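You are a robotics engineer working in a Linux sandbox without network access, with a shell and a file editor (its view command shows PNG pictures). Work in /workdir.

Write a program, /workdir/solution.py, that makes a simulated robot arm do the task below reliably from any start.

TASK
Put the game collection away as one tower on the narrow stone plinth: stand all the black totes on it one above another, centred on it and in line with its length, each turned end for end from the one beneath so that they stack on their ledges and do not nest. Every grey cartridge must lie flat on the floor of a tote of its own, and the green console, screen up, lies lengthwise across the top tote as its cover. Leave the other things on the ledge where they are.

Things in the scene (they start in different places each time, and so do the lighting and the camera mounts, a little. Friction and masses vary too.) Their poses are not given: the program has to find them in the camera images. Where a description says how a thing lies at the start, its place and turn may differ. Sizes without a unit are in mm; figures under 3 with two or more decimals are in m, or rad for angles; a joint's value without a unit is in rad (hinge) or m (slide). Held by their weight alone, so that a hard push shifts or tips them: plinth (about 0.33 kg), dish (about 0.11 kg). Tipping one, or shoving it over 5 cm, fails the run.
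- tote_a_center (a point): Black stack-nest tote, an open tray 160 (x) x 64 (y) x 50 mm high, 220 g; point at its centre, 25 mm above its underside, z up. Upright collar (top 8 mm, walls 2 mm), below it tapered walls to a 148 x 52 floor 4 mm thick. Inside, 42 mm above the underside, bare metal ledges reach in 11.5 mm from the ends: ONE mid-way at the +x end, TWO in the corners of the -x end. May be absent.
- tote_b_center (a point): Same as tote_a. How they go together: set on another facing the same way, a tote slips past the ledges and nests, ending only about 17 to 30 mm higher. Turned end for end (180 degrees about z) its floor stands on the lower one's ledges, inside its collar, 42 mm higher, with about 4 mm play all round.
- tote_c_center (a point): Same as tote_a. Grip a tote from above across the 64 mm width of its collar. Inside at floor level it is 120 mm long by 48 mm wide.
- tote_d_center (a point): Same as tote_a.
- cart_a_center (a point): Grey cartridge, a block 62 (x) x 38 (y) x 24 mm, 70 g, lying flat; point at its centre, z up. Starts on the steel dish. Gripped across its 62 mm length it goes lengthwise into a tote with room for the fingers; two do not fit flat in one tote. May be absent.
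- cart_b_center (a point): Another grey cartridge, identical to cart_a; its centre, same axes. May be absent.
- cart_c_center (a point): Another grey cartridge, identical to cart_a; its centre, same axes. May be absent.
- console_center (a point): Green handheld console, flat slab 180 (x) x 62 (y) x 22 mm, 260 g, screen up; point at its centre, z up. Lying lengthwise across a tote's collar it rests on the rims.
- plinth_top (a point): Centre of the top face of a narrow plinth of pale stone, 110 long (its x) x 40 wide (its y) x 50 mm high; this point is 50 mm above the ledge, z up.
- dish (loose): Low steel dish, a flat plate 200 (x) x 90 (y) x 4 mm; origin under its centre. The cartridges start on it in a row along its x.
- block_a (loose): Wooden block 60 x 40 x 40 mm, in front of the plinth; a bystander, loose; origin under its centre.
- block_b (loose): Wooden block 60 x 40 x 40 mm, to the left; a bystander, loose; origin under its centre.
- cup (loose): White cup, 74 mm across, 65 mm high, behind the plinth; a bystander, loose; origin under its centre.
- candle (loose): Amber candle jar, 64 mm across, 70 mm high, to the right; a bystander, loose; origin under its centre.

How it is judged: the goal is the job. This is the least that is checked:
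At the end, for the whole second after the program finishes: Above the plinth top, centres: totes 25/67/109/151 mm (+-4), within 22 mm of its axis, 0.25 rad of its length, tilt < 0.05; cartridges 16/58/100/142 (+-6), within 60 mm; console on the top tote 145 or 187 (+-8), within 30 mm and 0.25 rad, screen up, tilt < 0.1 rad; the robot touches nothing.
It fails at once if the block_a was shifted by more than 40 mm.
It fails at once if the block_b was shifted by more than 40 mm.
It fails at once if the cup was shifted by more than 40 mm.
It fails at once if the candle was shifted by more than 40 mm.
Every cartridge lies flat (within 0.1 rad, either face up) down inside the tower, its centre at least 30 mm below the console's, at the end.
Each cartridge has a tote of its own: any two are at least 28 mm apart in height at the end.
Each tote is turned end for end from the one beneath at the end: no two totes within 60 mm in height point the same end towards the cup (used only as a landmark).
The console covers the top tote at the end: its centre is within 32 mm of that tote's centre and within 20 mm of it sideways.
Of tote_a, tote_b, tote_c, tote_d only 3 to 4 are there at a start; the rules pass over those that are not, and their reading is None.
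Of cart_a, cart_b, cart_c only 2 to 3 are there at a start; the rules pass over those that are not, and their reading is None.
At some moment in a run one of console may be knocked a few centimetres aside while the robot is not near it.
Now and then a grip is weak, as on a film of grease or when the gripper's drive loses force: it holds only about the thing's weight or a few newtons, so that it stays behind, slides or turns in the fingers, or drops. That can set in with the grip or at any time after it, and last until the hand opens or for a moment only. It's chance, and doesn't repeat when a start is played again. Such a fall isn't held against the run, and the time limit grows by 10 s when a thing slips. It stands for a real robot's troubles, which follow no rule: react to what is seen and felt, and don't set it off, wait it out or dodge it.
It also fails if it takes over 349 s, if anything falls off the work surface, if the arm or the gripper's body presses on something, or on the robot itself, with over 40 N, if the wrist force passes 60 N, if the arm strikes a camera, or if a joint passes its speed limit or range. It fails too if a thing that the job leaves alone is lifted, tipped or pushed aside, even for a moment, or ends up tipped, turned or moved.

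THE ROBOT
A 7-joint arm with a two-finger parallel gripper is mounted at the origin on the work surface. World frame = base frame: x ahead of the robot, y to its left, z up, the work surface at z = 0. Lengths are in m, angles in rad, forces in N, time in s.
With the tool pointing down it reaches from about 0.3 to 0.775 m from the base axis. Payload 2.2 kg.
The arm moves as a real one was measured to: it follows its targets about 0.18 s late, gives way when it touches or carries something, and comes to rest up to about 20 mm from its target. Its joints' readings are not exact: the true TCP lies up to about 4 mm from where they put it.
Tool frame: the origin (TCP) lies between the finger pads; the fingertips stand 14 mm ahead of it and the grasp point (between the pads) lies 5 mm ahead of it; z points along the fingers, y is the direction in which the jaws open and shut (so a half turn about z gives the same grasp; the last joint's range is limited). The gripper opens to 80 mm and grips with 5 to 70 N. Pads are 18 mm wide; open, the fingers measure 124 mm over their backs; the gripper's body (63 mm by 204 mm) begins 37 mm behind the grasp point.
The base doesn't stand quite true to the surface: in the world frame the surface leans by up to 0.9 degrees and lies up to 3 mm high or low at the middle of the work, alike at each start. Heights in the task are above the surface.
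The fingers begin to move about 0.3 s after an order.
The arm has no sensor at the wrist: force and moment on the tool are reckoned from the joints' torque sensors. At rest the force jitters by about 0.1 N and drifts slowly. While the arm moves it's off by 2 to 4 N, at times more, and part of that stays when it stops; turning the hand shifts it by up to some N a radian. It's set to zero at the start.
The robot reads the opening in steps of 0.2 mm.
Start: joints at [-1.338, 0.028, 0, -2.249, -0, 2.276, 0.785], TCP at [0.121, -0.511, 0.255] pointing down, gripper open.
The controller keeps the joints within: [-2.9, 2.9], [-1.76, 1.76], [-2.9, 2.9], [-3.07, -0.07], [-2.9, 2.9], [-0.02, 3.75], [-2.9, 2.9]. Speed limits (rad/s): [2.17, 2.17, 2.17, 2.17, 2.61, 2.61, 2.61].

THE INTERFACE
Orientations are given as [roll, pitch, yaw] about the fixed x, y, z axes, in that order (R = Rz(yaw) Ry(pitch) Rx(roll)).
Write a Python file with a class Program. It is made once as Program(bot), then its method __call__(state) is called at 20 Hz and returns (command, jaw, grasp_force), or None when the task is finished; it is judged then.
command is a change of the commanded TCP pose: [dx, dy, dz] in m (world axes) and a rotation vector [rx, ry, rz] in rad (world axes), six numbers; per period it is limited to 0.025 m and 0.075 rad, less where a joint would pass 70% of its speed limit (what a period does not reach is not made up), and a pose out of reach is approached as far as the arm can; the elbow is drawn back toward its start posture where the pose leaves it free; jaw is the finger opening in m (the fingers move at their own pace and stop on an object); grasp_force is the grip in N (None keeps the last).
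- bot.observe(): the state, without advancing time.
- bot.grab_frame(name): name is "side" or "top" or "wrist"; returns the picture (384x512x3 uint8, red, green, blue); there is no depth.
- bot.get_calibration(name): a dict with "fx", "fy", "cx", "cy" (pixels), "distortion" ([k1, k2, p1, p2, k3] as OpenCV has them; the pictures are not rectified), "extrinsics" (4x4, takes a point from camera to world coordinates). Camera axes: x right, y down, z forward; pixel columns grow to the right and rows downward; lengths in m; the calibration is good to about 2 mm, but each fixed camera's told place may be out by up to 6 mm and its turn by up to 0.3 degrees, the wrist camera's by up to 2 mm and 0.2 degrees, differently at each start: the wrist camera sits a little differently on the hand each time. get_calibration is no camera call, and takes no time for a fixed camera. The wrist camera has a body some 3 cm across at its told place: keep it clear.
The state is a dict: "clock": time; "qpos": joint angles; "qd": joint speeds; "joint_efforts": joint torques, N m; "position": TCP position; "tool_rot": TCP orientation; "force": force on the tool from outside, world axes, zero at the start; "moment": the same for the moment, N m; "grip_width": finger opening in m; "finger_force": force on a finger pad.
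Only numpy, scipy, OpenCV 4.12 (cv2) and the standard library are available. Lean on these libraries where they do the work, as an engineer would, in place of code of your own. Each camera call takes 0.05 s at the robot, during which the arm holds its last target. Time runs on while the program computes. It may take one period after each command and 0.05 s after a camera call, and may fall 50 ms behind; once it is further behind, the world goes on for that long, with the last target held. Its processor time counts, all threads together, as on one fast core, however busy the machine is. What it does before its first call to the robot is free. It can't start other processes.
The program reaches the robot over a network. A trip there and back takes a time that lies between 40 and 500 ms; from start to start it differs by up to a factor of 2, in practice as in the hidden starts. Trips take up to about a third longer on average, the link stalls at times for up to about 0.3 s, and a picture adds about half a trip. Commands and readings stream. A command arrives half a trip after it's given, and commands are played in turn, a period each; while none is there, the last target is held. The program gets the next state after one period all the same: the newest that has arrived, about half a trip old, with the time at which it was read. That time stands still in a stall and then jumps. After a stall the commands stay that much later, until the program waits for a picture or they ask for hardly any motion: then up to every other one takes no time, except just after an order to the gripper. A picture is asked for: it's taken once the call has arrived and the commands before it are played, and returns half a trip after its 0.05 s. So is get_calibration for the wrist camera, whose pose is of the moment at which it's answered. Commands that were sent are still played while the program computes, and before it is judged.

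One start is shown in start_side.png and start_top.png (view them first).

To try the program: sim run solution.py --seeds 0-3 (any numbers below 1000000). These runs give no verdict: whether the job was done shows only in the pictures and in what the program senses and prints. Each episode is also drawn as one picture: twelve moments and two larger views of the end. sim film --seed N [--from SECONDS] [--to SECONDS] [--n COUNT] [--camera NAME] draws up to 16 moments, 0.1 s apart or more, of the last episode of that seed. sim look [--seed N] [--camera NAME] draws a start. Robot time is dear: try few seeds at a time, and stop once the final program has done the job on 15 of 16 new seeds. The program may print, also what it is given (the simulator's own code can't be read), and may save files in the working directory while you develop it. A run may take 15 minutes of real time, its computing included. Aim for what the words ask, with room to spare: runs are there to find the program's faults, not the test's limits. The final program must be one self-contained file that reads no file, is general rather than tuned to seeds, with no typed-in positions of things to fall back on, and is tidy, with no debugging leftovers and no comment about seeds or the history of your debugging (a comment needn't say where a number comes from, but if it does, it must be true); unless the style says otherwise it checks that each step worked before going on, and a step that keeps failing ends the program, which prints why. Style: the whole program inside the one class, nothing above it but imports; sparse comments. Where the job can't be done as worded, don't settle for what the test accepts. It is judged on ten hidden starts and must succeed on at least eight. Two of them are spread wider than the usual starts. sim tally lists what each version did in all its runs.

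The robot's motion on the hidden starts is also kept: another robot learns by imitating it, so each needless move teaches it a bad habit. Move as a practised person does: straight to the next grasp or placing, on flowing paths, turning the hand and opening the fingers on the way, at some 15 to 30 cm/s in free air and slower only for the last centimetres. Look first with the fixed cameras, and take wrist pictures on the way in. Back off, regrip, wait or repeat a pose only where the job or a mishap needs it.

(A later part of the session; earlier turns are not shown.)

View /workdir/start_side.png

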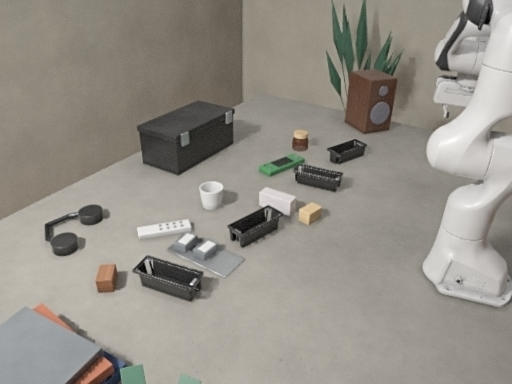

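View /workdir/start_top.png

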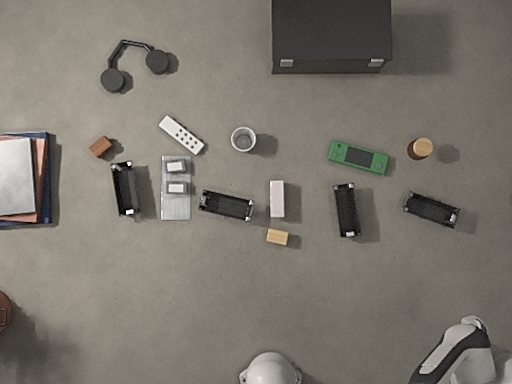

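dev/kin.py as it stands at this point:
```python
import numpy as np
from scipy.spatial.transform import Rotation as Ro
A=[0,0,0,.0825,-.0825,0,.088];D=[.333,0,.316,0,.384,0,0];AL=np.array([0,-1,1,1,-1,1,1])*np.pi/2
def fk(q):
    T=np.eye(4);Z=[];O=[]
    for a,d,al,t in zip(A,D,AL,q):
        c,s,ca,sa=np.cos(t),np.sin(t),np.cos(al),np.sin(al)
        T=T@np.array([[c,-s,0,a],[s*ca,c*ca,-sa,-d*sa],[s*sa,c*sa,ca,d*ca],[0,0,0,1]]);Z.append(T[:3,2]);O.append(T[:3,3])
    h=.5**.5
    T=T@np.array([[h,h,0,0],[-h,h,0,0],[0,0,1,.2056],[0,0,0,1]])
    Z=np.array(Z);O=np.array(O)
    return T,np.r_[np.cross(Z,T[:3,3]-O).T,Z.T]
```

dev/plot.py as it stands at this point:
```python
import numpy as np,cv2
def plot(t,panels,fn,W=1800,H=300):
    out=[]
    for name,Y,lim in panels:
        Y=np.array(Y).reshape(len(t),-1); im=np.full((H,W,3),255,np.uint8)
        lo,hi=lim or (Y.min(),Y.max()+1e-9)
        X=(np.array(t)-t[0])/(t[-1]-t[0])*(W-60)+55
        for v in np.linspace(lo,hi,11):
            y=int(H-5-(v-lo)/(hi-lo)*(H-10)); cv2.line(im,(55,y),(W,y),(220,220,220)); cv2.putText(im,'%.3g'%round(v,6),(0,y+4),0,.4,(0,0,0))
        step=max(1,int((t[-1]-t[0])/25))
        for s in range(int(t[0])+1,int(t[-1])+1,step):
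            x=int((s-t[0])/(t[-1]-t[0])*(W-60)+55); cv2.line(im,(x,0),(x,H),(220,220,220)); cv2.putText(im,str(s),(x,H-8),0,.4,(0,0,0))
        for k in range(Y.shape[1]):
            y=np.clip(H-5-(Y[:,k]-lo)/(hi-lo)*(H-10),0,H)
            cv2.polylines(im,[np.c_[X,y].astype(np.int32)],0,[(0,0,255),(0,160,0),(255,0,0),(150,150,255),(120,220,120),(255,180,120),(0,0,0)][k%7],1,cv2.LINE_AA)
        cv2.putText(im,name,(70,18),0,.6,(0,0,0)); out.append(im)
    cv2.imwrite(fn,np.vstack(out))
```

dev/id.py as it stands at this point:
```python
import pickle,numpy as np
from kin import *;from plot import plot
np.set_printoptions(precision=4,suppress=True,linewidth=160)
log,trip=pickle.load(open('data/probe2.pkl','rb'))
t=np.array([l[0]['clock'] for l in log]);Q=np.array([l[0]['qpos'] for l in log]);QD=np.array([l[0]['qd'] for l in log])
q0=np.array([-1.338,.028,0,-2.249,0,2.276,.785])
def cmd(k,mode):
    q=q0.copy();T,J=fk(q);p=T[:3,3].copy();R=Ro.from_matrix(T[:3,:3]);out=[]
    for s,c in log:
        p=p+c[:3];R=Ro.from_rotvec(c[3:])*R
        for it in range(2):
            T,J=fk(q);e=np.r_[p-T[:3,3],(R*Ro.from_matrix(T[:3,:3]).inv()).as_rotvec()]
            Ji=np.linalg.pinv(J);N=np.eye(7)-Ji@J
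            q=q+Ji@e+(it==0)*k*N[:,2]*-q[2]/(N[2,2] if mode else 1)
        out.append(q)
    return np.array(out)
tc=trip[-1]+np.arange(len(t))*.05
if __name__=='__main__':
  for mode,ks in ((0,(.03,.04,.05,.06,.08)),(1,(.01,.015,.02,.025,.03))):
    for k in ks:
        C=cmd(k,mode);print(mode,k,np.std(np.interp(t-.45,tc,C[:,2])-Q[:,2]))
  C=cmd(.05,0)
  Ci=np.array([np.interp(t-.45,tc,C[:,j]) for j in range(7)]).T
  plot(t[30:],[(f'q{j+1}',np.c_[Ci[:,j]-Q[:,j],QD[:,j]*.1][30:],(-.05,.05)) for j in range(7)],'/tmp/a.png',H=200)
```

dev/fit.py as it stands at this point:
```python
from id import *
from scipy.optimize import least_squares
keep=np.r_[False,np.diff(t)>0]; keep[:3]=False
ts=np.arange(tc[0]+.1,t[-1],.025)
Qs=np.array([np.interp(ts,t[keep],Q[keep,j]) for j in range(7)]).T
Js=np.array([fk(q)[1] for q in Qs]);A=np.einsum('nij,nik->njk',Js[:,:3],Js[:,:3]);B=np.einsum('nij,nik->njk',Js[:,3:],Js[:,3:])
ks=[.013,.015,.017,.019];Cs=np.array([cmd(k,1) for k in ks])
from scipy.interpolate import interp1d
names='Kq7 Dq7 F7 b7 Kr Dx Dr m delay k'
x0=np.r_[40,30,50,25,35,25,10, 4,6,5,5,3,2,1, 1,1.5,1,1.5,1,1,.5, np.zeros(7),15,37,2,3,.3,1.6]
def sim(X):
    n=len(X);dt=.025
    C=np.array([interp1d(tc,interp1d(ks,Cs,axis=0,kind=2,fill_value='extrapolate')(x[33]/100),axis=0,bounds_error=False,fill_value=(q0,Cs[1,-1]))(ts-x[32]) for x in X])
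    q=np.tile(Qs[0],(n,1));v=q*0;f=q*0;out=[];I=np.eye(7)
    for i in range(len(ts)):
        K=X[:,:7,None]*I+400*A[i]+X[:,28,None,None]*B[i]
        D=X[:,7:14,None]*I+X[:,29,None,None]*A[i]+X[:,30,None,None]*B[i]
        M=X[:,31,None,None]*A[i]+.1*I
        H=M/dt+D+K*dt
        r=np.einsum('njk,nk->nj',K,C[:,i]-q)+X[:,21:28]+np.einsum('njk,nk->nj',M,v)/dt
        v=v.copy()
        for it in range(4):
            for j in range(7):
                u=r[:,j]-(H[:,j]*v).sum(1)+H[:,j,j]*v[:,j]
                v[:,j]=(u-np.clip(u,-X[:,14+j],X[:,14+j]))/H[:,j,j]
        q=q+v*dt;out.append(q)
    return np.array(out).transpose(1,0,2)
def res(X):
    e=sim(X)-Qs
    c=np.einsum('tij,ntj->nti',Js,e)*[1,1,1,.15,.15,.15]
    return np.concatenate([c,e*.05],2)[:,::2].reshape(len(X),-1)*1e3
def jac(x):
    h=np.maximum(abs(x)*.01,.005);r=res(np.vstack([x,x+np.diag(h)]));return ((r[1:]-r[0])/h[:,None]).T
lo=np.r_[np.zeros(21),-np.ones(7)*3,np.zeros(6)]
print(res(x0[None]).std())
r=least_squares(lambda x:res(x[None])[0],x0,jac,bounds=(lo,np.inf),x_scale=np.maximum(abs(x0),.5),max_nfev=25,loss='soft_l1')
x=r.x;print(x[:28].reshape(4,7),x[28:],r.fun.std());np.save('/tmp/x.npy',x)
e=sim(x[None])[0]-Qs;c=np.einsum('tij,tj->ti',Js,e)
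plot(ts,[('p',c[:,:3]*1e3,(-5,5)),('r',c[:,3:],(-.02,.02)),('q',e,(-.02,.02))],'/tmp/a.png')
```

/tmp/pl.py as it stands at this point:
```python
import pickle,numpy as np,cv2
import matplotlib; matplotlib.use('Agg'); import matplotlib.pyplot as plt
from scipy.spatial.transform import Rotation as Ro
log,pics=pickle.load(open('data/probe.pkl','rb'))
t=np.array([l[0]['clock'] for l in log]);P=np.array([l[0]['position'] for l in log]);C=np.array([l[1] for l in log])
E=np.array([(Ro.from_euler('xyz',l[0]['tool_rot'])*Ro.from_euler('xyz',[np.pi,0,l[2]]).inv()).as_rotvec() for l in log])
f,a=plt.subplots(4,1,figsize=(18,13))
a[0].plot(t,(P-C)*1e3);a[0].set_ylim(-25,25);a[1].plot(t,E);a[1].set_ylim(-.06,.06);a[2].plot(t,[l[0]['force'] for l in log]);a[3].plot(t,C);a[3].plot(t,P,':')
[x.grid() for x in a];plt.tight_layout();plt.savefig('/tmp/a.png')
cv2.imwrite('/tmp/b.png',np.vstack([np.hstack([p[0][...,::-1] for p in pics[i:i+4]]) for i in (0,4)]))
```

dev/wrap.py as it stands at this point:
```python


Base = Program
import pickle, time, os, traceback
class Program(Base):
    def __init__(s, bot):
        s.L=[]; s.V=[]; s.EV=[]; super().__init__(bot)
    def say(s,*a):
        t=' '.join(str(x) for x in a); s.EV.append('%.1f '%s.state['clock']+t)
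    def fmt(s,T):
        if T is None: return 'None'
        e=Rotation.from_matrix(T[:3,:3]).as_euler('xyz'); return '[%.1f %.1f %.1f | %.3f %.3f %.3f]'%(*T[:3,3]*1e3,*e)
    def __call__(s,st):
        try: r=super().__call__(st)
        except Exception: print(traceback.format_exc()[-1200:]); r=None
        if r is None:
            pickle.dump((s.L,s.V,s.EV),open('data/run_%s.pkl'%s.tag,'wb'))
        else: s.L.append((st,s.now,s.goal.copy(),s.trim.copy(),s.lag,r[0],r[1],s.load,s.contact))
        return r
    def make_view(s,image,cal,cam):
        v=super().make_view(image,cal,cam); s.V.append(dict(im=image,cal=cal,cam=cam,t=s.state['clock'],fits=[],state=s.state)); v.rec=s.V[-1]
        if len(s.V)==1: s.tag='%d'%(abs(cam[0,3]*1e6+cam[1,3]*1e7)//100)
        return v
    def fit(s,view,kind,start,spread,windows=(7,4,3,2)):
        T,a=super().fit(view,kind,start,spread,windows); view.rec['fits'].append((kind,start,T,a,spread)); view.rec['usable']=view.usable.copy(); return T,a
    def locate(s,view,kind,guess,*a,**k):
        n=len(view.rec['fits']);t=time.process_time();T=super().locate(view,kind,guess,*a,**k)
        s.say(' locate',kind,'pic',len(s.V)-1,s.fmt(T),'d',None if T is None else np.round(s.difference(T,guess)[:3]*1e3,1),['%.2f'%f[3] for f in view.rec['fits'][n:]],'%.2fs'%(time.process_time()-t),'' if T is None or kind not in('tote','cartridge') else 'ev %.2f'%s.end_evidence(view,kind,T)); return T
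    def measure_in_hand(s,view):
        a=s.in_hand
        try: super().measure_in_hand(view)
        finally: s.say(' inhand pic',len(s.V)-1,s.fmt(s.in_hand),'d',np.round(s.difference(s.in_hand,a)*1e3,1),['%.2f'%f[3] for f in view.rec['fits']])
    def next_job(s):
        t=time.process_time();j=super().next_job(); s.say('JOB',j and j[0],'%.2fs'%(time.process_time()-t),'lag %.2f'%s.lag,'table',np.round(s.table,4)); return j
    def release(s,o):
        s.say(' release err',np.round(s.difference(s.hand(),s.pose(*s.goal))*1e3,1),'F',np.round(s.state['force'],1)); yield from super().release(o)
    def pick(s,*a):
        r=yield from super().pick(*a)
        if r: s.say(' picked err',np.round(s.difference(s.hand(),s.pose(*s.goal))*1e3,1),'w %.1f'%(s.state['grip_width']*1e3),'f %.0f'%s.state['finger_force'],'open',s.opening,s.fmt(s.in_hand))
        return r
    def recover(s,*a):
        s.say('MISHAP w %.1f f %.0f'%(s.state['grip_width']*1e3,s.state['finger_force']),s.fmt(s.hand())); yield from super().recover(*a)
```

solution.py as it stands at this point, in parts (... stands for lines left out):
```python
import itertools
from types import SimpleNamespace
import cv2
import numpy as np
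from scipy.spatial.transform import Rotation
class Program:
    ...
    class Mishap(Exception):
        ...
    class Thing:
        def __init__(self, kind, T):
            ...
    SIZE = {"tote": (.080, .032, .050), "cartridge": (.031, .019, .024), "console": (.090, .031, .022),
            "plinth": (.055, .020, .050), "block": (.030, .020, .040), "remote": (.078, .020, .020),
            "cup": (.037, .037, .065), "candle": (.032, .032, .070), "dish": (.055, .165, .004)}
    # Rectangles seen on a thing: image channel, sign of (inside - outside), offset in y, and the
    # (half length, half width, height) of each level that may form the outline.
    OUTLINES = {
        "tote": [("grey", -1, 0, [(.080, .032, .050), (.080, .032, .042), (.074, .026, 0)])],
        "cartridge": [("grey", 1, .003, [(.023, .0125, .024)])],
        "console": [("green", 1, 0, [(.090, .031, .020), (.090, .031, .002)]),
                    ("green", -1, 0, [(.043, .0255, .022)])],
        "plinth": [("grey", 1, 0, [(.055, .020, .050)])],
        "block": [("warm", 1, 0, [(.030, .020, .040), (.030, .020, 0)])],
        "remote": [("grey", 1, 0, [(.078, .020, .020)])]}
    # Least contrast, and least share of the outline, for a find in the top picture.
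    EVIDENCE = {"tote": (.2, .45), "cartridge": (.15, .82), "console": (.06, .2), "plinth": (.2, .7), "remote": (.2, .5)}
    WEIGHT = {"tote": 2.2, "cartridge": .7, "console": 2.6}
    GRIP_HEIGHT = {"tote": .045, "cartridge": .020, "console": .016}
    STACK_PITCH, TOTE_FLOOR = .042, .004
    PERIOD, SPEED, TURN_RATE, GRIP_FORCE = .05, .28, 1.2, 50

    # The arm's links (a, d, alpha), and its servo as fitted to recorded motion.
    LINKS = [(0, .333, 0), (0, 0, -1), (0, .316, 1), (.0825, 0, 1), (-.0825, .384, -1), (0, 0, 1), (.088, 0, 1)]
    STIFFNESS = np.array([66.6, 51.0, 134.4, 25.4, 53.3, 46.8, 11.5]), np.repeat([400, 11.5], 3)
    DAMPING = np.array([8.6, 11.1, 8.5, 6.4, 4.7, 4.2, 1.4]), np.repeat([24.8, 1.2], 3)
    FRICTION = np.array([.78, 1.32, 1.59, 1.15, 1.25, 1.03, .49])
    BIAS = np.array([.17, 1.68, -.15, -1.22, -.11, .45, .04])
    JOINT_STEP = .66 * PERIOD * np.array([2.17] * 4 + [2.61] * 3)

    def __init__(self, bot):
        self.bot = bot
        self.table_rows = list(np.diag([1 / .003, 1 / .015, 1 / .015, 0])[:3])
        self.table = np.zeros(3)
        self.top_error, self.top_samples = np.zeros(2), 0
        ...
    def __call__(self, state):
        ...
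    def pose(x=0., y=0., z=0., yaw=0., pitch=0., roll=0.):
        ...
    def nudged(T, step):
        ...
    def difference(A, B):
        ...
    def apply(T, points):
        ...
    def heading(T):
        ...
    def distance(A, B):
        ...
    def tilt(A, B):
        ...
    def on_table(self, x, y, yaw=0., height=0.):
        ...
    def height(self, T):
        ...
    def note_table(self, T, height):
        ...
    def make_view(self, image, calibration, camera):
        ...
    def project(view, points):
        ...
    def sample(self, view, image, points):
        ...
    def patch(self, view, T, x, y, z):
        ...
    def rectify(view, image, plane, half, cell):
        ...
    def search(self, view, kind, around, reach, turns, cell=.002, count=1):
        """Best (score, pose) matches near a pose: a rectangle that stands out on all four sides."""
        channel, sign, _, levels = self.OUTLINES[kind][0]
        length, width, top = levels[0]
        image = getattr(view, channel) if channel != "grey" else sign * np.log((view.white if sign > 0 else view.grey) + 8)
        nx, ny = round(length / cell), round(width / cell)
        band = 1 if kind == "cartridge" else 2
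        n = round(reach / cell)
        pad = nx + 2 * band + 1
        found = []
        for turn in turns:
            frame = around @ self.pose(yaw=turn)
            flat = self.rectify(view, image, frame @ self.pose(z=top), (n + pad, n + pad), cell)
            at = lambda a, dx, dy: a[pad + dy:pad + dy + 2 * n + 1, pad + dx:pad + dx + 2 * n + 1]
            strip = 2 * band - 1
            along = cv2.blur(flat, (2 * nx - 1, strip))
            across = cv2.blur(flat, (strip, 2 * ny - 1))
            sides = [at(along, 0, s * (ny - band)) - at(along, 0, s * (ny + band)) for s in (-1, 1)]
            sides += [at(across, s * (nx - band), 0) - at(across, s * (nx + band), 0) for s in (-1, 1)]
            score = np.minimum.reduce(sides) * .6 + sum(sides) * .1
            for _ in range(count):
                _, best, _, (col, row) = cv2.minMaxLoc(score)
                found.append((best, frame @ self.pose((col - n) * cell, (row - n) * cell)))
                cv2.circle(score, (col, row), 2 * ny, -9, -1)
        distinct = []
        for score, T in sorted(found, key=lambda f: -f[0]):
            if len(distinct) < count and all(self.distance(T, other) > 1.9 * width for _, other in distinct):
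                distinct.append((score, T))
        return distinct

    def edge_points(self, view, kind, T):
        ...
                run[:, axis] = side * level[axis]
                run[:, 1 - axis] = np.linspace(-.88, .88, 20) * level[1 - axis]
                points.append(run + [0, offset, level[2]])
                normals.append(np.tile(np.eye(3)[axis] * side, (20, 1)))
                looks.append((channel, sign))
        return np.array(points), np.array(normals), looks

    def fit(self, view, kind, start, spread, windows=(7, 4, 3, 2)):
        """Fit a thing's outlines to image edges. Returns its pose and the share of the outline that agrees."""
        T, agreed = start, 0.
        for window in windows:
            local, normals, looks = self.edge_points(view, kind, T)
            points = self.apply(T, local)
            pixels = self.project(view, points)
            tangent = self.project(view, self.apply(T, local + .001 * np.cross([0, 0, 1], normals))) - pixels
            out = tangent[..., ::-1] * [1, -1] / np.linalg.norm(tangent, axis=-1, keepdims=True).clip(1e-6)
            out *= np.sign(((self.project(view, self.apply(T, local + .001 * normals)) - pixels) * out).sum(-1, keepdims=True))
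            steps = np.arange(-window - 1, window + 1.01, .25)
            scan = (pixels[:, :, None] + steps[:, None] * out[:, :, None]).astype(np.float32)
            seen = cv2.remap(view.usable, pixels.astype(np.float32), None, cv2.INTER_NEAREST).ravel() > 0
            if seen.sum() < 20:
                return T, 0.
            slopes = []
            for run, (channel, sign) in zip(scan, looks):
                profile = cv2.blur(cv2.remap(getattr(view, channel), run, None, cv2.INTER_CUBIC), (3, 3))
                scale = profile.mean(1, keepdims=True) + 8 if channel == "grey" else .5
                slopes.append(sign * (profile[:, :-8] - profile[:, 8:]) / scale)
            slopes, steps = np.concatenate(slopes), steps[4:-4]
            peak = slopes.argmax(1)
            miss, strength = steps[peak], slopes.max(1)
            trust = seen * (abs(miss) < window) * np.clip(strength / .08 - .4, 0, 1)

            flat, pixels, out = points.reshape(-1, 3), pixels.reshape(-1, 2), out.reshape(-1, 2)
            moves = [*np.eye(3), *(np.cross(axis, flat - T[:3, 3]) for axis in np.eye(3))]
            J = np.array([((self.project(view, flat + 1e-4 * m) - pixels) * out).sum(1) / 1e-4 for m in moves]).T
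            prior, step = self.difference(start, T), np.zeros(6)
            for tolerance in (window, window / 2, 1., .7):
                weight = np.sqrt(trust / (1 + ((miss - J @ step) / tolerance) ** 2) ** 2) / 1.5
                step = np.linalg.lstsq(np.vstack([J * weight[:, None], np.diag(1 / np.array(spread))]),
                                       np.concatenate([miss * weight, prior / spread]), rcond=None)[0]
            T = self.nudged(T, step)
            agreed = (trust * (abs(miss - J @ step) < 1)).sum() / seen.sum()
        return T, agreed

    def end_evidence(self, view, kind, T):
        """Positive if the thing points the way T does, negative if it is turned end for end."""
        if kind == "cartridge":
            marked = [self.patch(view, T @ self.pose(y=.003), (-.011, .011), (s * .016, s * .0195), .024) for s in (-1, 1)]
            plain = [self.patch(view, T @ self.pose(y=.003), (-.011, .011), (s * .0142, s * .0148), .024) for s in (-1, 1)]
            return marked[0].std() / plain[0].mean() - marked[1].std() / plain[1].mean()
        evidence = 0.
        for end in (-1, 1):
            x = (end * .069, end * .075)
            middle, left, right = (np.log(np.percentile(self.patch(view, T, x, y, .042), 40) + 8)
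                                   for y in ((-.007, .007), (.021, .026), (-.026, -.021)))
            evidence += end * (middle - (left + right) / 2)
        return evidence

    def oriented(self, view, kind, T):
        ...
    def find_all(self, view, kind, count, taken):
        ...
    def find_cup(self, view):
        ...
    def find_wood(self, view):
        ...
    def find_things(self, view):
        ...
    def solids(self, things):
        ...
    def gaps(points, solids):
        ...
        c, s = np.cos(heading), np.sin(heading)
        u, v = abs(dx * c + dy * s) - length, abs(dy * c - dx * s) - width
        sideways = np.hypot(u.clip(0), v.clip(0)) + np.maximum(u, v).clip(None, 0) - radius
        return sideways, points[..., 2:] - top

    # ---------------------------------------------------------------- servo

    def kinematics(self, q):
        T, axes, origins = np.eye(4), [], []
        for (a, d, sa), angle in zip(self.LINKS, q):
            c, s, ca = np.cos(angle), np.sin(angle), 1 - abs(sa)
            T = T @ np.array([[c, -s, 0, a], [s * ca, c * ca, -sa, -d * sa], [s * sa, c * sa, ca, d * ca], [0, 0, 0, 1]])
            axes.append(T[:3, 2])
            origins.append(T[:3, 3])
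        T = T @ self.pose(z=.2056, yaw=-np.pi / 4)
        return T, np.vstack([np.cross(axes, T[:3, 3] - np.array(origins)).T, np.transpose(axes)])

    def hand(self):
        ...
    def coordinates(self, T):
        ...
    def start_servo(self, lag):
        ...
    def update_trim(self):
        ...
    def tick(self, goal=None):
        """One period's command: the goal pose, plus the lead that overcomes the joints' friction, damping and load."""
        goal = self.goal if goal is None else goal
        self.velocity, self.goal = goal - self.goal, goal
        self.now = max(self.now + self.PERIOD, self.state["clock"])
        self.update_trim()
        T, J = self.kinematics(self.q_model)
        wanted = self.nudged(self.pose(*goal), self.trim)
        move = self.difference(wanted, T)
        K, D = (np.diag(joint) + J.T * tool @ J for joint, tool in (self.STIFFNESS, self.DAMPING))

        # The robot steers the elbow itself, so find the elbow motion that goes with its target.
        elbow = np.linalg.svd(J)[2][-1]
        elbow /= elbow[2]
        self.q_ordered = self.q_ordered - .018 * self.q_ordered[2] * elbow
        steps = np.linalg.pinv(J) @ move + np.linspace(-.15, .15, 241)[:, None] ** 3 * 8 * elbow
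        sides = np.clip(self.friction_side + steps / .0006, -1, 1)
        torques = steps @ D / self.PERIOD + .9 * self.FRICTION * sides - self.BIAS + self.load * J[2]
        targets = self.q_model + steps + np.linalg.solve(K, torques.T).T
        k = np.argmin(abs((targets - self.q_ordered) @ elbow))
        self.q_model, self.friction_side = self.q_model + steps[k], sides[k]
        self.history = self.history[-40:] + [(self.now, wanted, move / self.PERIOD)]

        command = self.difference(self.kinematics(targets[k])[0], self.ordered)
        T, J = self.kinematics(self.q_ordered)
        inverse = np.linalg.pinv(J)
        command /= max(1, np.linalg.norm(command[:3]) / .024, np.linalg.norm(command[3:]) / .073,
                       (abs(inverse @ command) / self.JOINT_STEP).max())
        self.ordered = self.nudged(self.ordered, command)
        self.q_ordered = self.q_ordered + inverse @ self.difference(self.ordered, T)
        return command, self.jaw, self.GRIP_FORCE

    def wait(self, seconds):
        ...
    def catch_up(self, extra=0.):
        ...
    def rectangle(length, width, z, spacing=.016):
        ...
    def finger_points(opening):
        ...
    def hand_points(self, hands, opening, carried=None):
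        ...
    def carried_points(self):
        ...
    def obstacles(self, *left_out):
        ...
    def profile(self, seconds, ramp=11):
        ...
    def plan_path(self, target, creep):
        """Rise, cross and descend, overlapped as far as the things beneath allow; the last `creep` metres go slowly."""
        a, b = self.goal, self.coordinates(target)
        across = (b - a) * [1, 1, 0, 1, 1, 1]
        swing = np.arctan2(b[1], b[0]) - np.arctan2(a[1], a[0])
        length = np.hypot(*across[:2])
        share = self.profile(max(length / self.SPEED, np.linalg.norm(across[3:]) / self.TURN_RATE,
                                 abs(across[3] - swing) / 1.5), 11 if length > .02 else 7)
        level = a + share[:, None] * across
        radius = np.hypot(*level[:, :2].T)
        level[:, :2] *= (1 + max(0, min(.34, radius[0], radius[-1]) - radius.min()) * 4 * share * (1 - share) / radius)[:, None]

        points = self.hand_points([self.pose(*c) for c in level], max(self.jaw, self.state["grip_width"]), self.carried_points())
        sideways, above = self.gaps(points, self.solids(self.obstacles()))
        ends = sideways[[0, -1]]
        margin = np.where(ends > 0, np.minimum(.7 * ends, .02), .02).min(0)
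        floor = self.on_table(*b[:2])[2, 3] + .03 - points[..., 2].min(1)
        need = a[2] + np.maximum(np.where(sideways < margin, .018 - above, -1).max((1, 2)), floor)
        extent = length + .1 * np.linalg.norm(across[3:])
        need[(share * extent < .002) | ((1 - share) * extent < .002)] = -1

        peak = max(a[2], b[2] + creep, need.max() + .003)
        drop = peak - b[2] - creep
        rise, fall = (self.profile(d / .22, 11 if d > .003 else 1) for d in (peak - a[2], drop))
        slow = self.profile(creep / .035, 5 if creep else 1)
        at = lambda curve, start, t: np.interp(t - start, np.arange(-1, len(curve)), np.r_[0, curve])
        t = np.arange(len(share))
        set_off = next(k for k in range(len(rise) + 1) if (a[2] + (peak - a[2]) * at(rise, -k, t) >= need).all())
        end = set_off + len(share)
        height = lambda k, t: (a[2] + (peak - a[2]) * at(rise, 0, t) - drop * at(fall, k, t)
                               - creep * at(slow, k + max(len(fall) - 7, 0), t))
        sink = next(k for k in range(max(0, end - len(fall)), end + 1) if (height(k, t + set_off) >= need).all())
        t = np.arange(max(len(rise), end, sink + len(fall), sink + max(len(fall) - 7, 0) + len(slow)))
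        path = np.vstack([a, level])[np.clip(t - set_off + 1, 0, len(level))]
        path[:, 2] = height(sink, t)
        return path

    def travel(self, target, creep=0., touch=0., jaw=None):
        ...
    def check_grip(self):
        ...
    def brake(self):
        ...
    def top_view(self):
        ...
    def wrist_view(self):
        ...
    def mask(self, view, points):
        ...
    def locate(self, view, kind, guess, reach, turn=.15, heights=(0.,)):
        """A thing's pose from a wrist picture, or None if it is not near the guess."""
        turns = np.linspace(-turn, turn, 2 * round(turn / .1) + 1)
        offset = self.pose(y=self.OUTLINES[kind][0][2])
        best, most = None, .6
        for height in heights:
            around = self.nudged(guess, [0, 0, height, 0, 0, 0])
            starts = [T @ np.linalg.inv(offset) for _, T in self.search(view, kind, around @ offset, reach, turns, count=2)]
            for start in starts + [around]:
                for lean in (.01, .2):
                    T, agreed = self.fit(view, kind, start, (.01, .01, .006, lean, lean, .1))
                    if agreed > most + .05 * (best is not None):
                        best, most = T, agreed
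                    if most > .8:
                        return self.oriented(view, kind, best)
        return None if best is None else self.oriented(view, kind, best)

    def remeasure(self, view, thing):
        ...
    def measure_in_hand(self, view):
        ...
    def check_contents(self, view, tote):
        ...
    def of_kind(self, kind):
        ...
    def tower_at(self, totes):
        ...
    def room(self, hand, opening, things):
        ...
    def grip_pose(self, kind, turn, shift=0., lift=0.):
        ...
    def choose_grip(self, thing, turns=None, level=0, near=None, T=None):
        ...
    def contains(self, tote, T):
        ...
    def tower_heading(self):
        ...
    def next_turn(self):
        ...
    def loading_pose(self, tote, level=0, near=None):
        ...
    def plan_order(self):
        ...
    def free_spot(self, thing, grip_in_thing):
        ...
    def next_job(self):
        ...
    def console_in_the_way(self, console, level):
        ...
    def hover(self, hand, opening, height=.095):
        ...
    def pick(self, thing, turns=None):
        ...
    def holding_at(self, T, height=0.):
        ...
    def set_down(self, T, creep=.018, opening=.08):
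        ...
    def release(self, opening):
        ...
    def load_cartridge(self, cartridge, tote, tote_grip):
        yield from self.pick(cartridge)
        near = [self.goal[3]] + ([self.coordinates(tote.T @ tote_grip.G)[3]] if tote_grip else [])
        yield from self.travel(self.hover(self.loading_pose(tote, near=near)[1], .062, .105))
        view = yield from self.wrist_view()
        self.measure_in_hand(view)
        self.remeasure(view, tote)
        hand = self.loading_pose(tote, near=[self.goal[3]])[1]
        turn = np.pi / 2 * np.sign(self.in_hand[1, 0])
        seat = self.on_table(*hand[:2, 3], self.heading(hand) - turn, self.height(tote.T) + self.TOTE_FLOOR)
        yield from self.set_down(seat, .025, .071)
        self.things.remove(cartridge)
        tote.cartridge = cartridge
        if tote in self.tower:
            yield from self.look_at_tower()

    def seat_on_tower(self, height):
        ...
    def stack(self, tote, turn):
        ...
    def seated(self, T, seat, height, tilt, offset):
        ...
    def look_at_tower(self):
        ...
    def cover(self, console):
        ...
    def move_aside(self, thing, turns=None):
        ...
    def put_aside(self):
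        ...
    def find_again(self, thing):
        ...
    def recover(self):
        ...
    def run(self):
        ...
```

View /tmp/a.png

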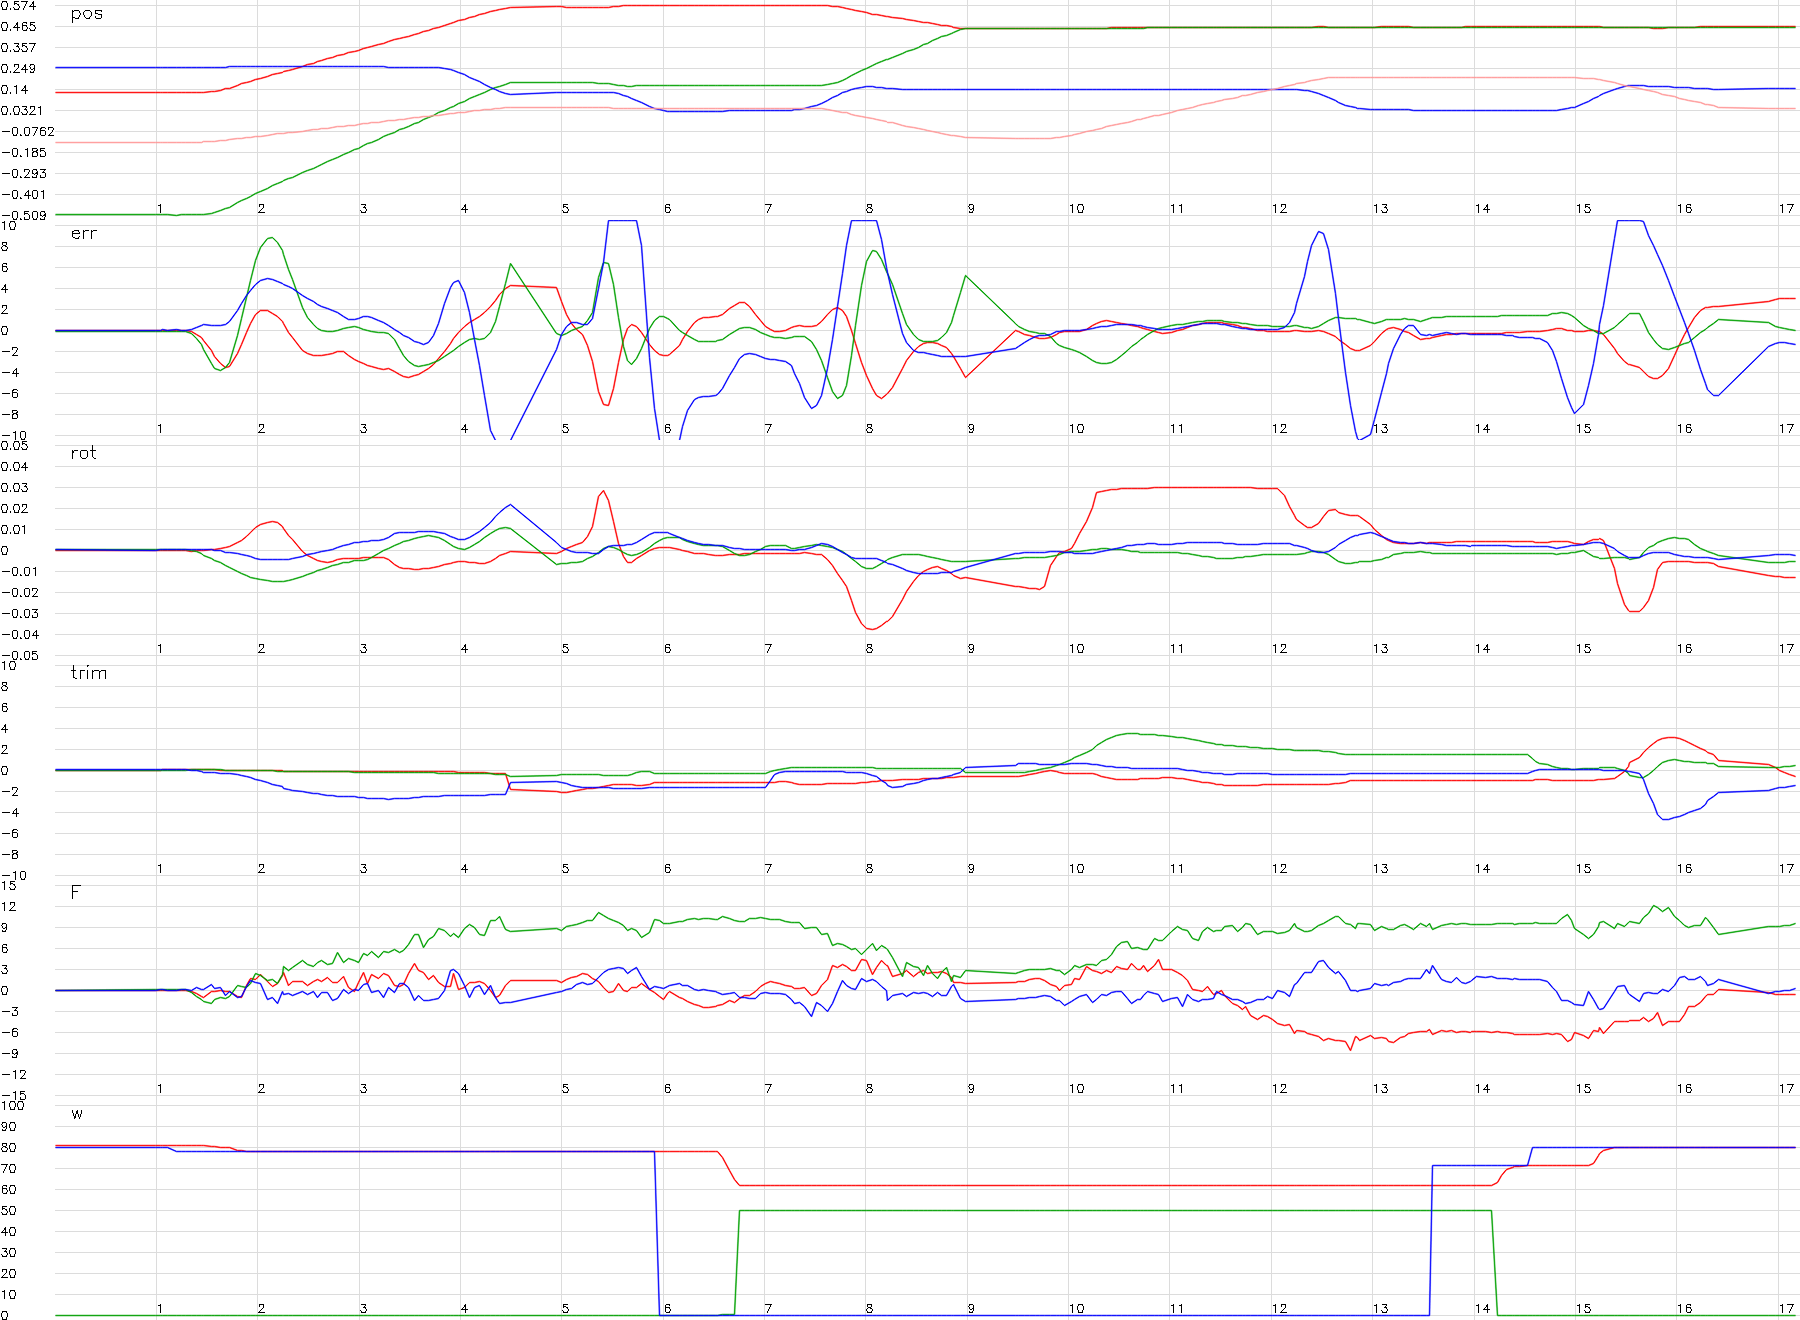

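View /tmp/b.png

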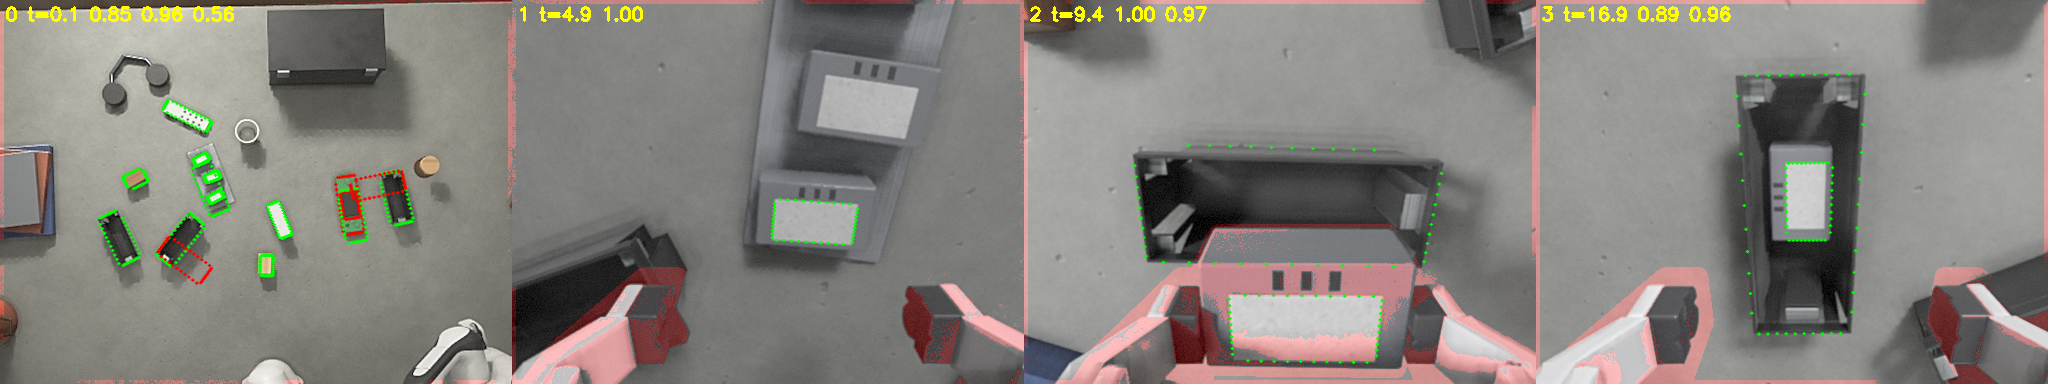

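```bash
cd /workdir; cat > dev/fit2.py <<'E'
import pickle,sys,numpy as np
from kin import *;from plot import plot
from scipy.optimize import least_squares
np.set_printoptions(precision=3,suppress=True,linewidth=170)
def jacs(q):
    T=np.eye(4);Z=[];O=[]
    for a,d,al,t in zip(A,D,AL,q):
        c,s,ca,sa=np.cos(t),np.sin(t),np.cos(al),np.sin(al)
        T=T@np.array([[c,-s,0,a],[s*ca,c*ca,-sa,-d*sa],[s*sa,c*sa,ca,d*ca],[0,0,0,1]]);Z.append(T[:3,2]);O.append(T[:3,3])
    Z=np.array(Z);O=np.array(O);J=fk(q)[1]
    Je=np.cross(Z,O[3]-O).T*(np.arange(7)<3);Jw=np.cross(Z,O[6]+Z[6]*.05-O).T
    return J,J[:3].T@J[:3],J[3:].T@J[3:],Je.T@Je,Jw.T@Jw
q0=np.array([-1.338,.028,0,-2.249,0,2.276,.785]);dt=.025
def prep(S,Cm,tc,load,ok):
    q=q0.copy();T,J=fk(q);p=T[:3,3].copy();R=Ro.from_matrix(T[:3,:3]);C=[]
    for c in Cm:
        p=p+c[:3];R=Ro.from_rotvec(c[3:])*R
        for it in range(2):
            T,J=fk(q);e=np.r_[p-T[:3,3],(R*Ro.from_matrix(T[:3,:3]).inv()).as_rotvec()]
            Ji=np.linalg.pinv(J);N=np.eye(7)-Ji@J;q=q+Ji@e-(it==0)*.0175*N[:,2]*q[2]/N[2,2]
        C.append(q)
    t=np.array([s['clock'] for s in S]);Q=np.array([s['qpos'] for s in S]);k=np.r_[False,np.diff(t)>0]
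    ts=np.arange(tc[0]+.1,t[-1],dt);Qs=np.array([np.interp(ts,t[k],Q[k,j]) for j in range(7)]).T
    w=(abs(ts[:,None]-t).min(1)<.04)*(np.interp(ts-.4,tc,ok)>.99)
    C=np.array(C);gap=np.where(np.diff(tc)>.12)[0];C=np.insert(C,gap+1,C[gap],0);load=np.insert(load,gap+1,load[gap]);tc=np.insert(tc,gap+1,tc[gap+1]-.05)
    return dict(ts=ts,Q=Qs,C=C,tc=tc,w=w,load=np.interp(ts-.4,tc,load),M=[np.array(a) for a in zip(*[jacs(q) for q in Qs])])
log,trip=pickle.load(open('data/probe2.pkl','rb'))
R=[prep([l[0] for l in log],[l[1] for l in log],trip[-1]+np.arange(len(log))*.05,np.zeros(len(log)),np.ones(len(log)))]
for n in sys.argv[1:]:
    L=pickle.load(open(f'data/run_{n}.pkl','rb'))[0][:1200]
    R.append(prep([l[0] for l in L],[l[5] for l in L],np.array([l[1] for l in L]),np.array([l[7] for l in L]),1.-np.array([l[8] for l in L])))
x=np.load('/tmp/x.npy')
x0=np.r_[x[:31],1,3,4,.2,.2,.2,.2,.1,.1,.1,.05,1,[.35]*len(R)]
def sim(X,r,k):
    n=len(X);ts=r['ts'];J,A_,B_,E_,W_=r['M'];I=np.eye(7);e=lambda a:a[:,None,None]
    C=np.array([[np.interp(ts-x[43+k],r['tc'],r['C'][:,j]) for j in range(7)] for x in X]).transpose(2,0,1)
    q=np.tile(r['Q'][0],(n,1));v=q*0;out=[];cf=C[0]
    for i in range(len(ts)):
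        cf=cf+(C[i]-cf)*(dt/(dt+X[:,41:42]))
        K=X[:,:7,None]*I+400*A_[i]+e(X[:,28])*B_[i];Dm=X[:,7:14,None]*I+e(X[:,29])*A_[i]+e(X[:,30])*B_[i]
        M=e(X[:,31])*A_[i]+e(X[:,32])*E_[i]+e(X[:,33])*W_[i]+X[:,34:41,None]*I
        H=M/dt+Dm+K*dt;b=np.einsum('njk,nk->nj',K,cf-q)+X[:,21:28]+np.einsum('njk,nk->nj',M,v)/dt-X[:,42:43]*r['load'][i]*J[i,2]
        v=v.copy()
        for it in range(6):
            for j in range(7):
                u=b[:,j]-(H[:,j]*v).sum(1)+H[:,j,j]*v[:,j];v[:,j]=(u-np.clip(u,-X[:,14+j],X[:,14+j]))/H[:,j,j]
        q=q+v*dt;out.append(q)
    return np.array(out).transpose(1,0,2)
def res(X):
    o=[]
    for k,r in enumerate(R):
        e=sim(X,r,k)-r['Q'];c=np.einsum('tij,ntj->nti',r['M'][0],e)*[1,1,1,.1,.1,.1]
        o.append((np.concatenate([c,e*.03],2)*r['w'][:,None])[:,::2].reshape(len(X),-1)*1e3*(1 if k==0 else 1.5))
    return np.hstack(o)
def jac(x):
    h=np.maximum(abs(x)*.01,.005);r=res(np.vstack([x,x+np.diag(h)]));return ((r[1:]-r[0])/h[:,None]).T
lo=np.zeros(len(x0));lo[21:28]=-4
r=least_squares(lambda x:res(x[None])[0],x0,jac,bounds=(lo,np.inf),x_scale=np.maximum(abs(x0),.3),max_nfev=22,loss='soft_l1')
x=r.x;print(x[:28].reshape(4,7),'Kr Dx Dr',x[28:31],'m tcp/elbow/wrist',x[31:34],x[34:41],'filt,load',x[41:43],x[43:],r.fun.std());np.save('/tmp/x2.npy',x)
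k=len(R)-1;e=sim(x[None],R[k],k)[0]-R[k]['Q'];c=np.einsum('tij,tj->ti',R[k]['M'][0],e)*R[k]['w'][:,None]
plot(R[k]['ts'],[('p',c[:,:3]*1e3,(-5,5)),('r',c[:,3:],(-.02,.02))],'/tmp/a.png')
E
time OMP_NUM_THREADS=1 python3 dev/fit2.py 1
cat > /tmp/lab.py <<'E'
import pickle,numpy as np,cv2
exec(open('solution.py').read());P=Program(None)
L,V,EV=pickle.load(open('data/run_1.pkl','rb'))
v=V[2];w=P.make_view(v['im'],v['cal'],v['cam']);T=[f[2] for f in v['fits'] if f[0]=='cartridge'][-1]
o=P.rectify(w,w.grey,T@P.pose(z=.024),(400,300),.0001)
for x in range(0,801,50): cv2.line(o,(x,295),(x,305),0)
for y in range(0,601,50): cv2.line(o,(395,y),(405,y),0)
cv2.imwrite('/tmp/b.png',o)
E
python3 /tmp/lab.py
```

View /tmp/a.png

View /tmp/b.png

```text
[[43.018 53.993 56.224 27.712 35.245 46.308 10.401]
 [ 1.826  8.052  1.974  5.218  2.895  3.962  1.31 ]
 [ 0.633  1.548  0.748  1.205  0.832  1.02   0.411]
 [ 0.278  1.727 -0.219 -1.22  -0.005  0.435  0.014]] Kr Dx Dr [ 9.062 32.452  0.875] m tcp/elbow/wrist [0.    8.973 4.803] [0.    0.485 0.    0.    0.081 0.379 0.103] filt,load [0.061 1.951] [0.361 0.309] 0.7753478191876618

real	0m43.909s
user	0m43.754s
sys	0m0.116s
[ WARN:0@0.180] global loadsave.cpp:1063 imwrite_ Unsupported depth image for selected encoder is fallbacked to CV_8U.
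```

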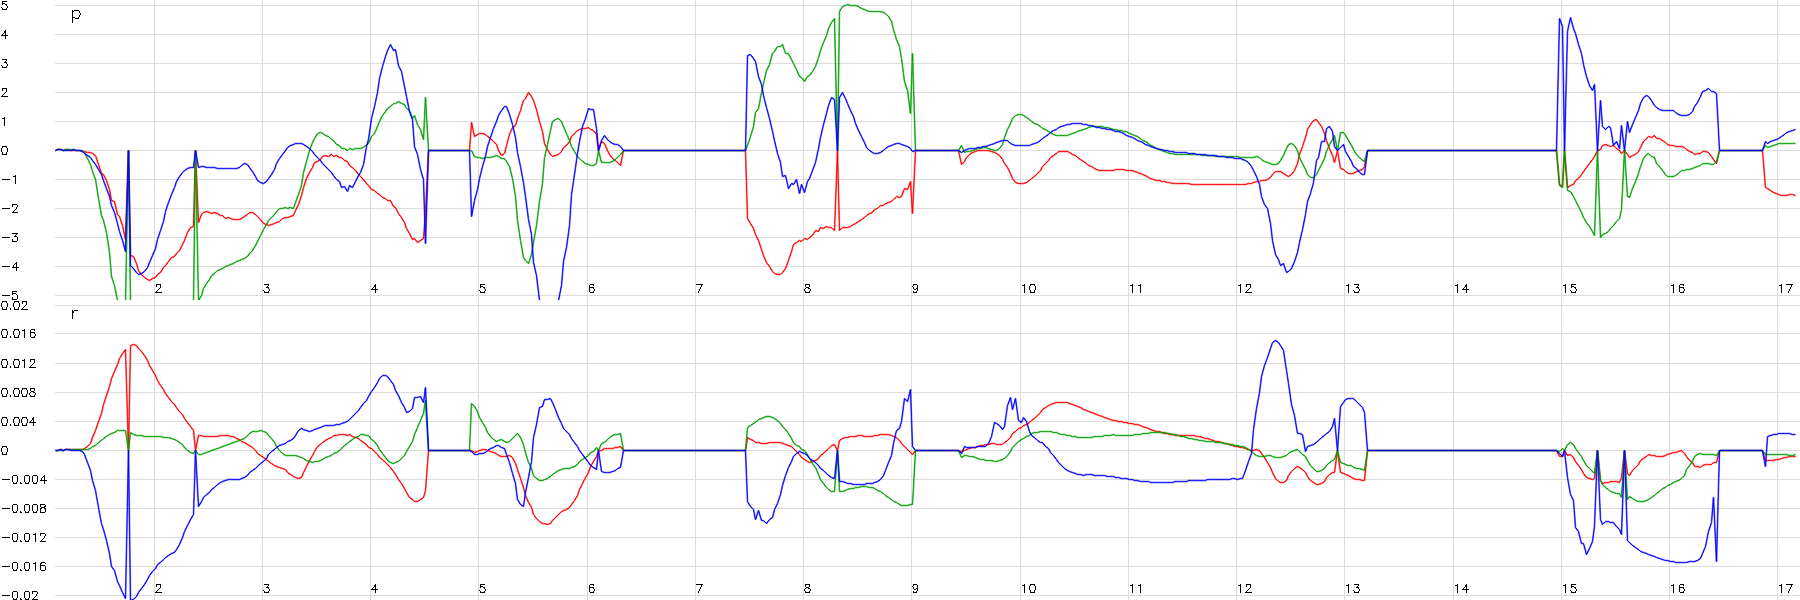

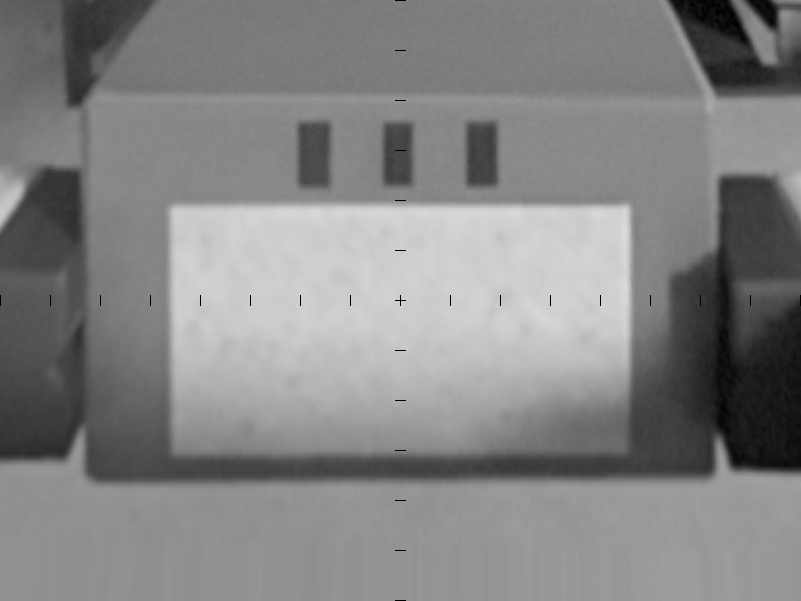

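```bash
cd /workdir; cat > dev/ed.py <<'E'
def ed(part,*pairs):
    f=f'/workdir/dev/part_{part}.py';s=open(f).read()
    for a,b in zip(pairs[::2],pairs[1::2]):
        assert s.count(a)==1,(s.count(a),a)
        s=s.replace(a,b)
    open(f,'w').write(s)
def between(part,a,b,new):
    f=f'/workdir/dev/part_{part}.py';s=open(f).read();i=s.index(a);j=s.index(b,i) if b else len(s)
    open(f,'w').write(s[:i]+new+s[j:])
E
cd dev; python3 - <<'E'
from ed import *
between('head','    STIFFNESS','    JOINT_STEP','''    STIFFNESS = np.array([43, 54, 56, 27.7, 35, 46, 10.4]), np.repeat([400, 9], 3)
    DAMPING = np.array([1.8, 8, 2, 5.2, 2.9, 4, 1.3]), np.repeat([32.5, .9], 3)
    FRICTION = np.array([.63, 1.55, .75, 1.2, .83, 1.02, .41])
    BIAS = np.array([.28, 1.73, -.22, -1.22, 0, .44, 0])
    INERTIA, ELBOW_MASS, WRIST_MASS = np.array([0, .49, 0, 0, .08, .38, .1]), 9, 4.8
''')
ed('head','("grey", 1, .003, [(.023, .0125, .024)])','("grey", 1, .004, [(.0225, .0122, .024)])')
ed('ctrl','''        T = T @ self.pose(z=.2056, yaw=-np.pi / 4)
        return T, np.vstack([np.cross(axes, T[:3, 3] - np.array(origins)).T, np.transpose(axes)])
''','''        T, origins = T @ self.pose(z=.2056, yaw=-np.pi / 4), np.array(origins)
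        tool, elbow, wrist = (np.cross(axes, p - origins).T for p in (T[:3, 3], origins[3], origins[6] + .05 * axes[6]))
        elbow[:, 3:] = 0
        inertia = np.diag(self.INERTIA) + self.ELBOW_MASS * elbow.T @ elbow + self.WRIST_MASS * wrist.T @ wrist
        return T, np.vstack([tool, np.transpose(axes)]), inertia
''','''    def kinematics(self, q):
''','''    def kinematics(self, q):
        """Tool pose, Jacobian and mass matrix."""
''',
'''        self.velocity, self.goal = goal - self.goal, goal
''','''        speeding_up = (goal - self.goal - self.velocity)[[0, 1, 2, 5, 4, 3]] * [1, 1, 1, 0, 0, 1] / self.PERIOD ** 2
        self.velocity, self.goal = goal - self.goal, goal
''','T, J = self.kinematics(self.q_model)','T, J, M = self.kinematics(self.q_model)','T, J = self.kinematics(self.q_ordered)','T, J, _ = self.kinematics(self.q_ordered)',
'''        steps = np.linalg.pinv(J) @ move +''','''        inverse = np.linalg.pinv(J)
        steps = inverse @ move +''',
'''torques = steps @ D / self.PERIOD + .9 * self.FRICTION * sides - self.BIAS + self.load * J[2]''','''torques = (M @ inverse @ speeding_up + steps @ D / self.PERIOD + .9 * self.FRICTION * sides
                   - self.BIAS + self.load * J[2])''',
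"friction, damping and load","inertia, damping, friction and load",
"11 if length > .02 else 7","13 if length > .02 else 9","11 if d > .003 else 1","13 if d > .003 else 1")
ed('vision','''            marked = [self.patch(view, T @ self.pose(y=.003), (-.011, .011), (s * .016, s * .0195), .024) for s in (-1, 1)]
            plain = [self.patch(view, T @ self.pose(y=.003), (-.011, .011), (s * .0142, s * .0148), .024) for s in (-1, 1)]
            return marked[0].std() / plain[0].mean() - marked[1].std() / plain[1].mean()
''','''            # Three dark marks stand beside the label, on the side with the wider margin.
            stripes = lambda y: np.dot([-2, 3, -2, 3, -2], np.log(self.patch(view, T, (-.0082, .0082), y, .024) + 8).reshape(5, 5).mean(1))
            return stripes((-.016, -.012)) - stripes((.020, .024))
''',
'''            sides = [at(along, 0, s * (ny - band)) - at(along, 0, s * (ny + band)) for s in (-1, 1)]
            sides += [at(across, s * (nx - band), 0) - at(across, s * (nx + band), 0) for s in (-1, 1)]
''','''            inner, outer = ([at(along, 0, s * (ny + b)) for s in (-1, 1)] + [at(across, s * (nx + b), 0) for s in (-1, 1)]
                            for b in (-band, band))
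            if kind == "cartridge":
                inner = [np.minimum.reduce(inner)] * 4
            sides = [i - o for i, o in zip(inner, outer)]
''','windows=(7, 4, 3, 2)','windows=(5, 3, 3, 2)',
'''        nx, ny = round(length / cell), round(width / cell)
''','''        nx, ny = round(length / cell - .1), round(width / cell - .1)
''')
ed('task','turn = np.pi / 2 * np.sign(self.in_hand[1, 0])','turn = np.pi / 2 * np.sign(self.in_hand[1, 0])',
"self.heading(hand) - turn","self.heading(hand) - turn",
"self.hover(self.loading_pose(tote, near=near)[1], .062, .105)","self.hover(self.loading_pose(tote, near=near)[1] @ self.pose(x=-.045), .062, .11)",
"self.search(view, kind, around @ offset, reach, turns, count=2)","self.search(view, kind, around @ offset, reach, turns, cell, 2)",
"        best, most = None, .6\n","        cell = .0015 if kind == \"cartridge\" else .002\n        best, most = None, .6\n")
E
sed -i 's/windows=(7,4,3,2)/windows=(5,3,3,2)/' wrap.py; cd ..; python3 - <<'E'
import numpy as np
from scipy.spatial.transform import Rotation as R
G=R.from_euler('xyz',[np.pi,0,np.pi/2]).as_matrix()
print(np.linalg.inv(G).round(2))
E
```

```text
[[ 0.  1.  0.]
 [ 1. -0.  0.]
 [ 0. -0. -1.]]
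```

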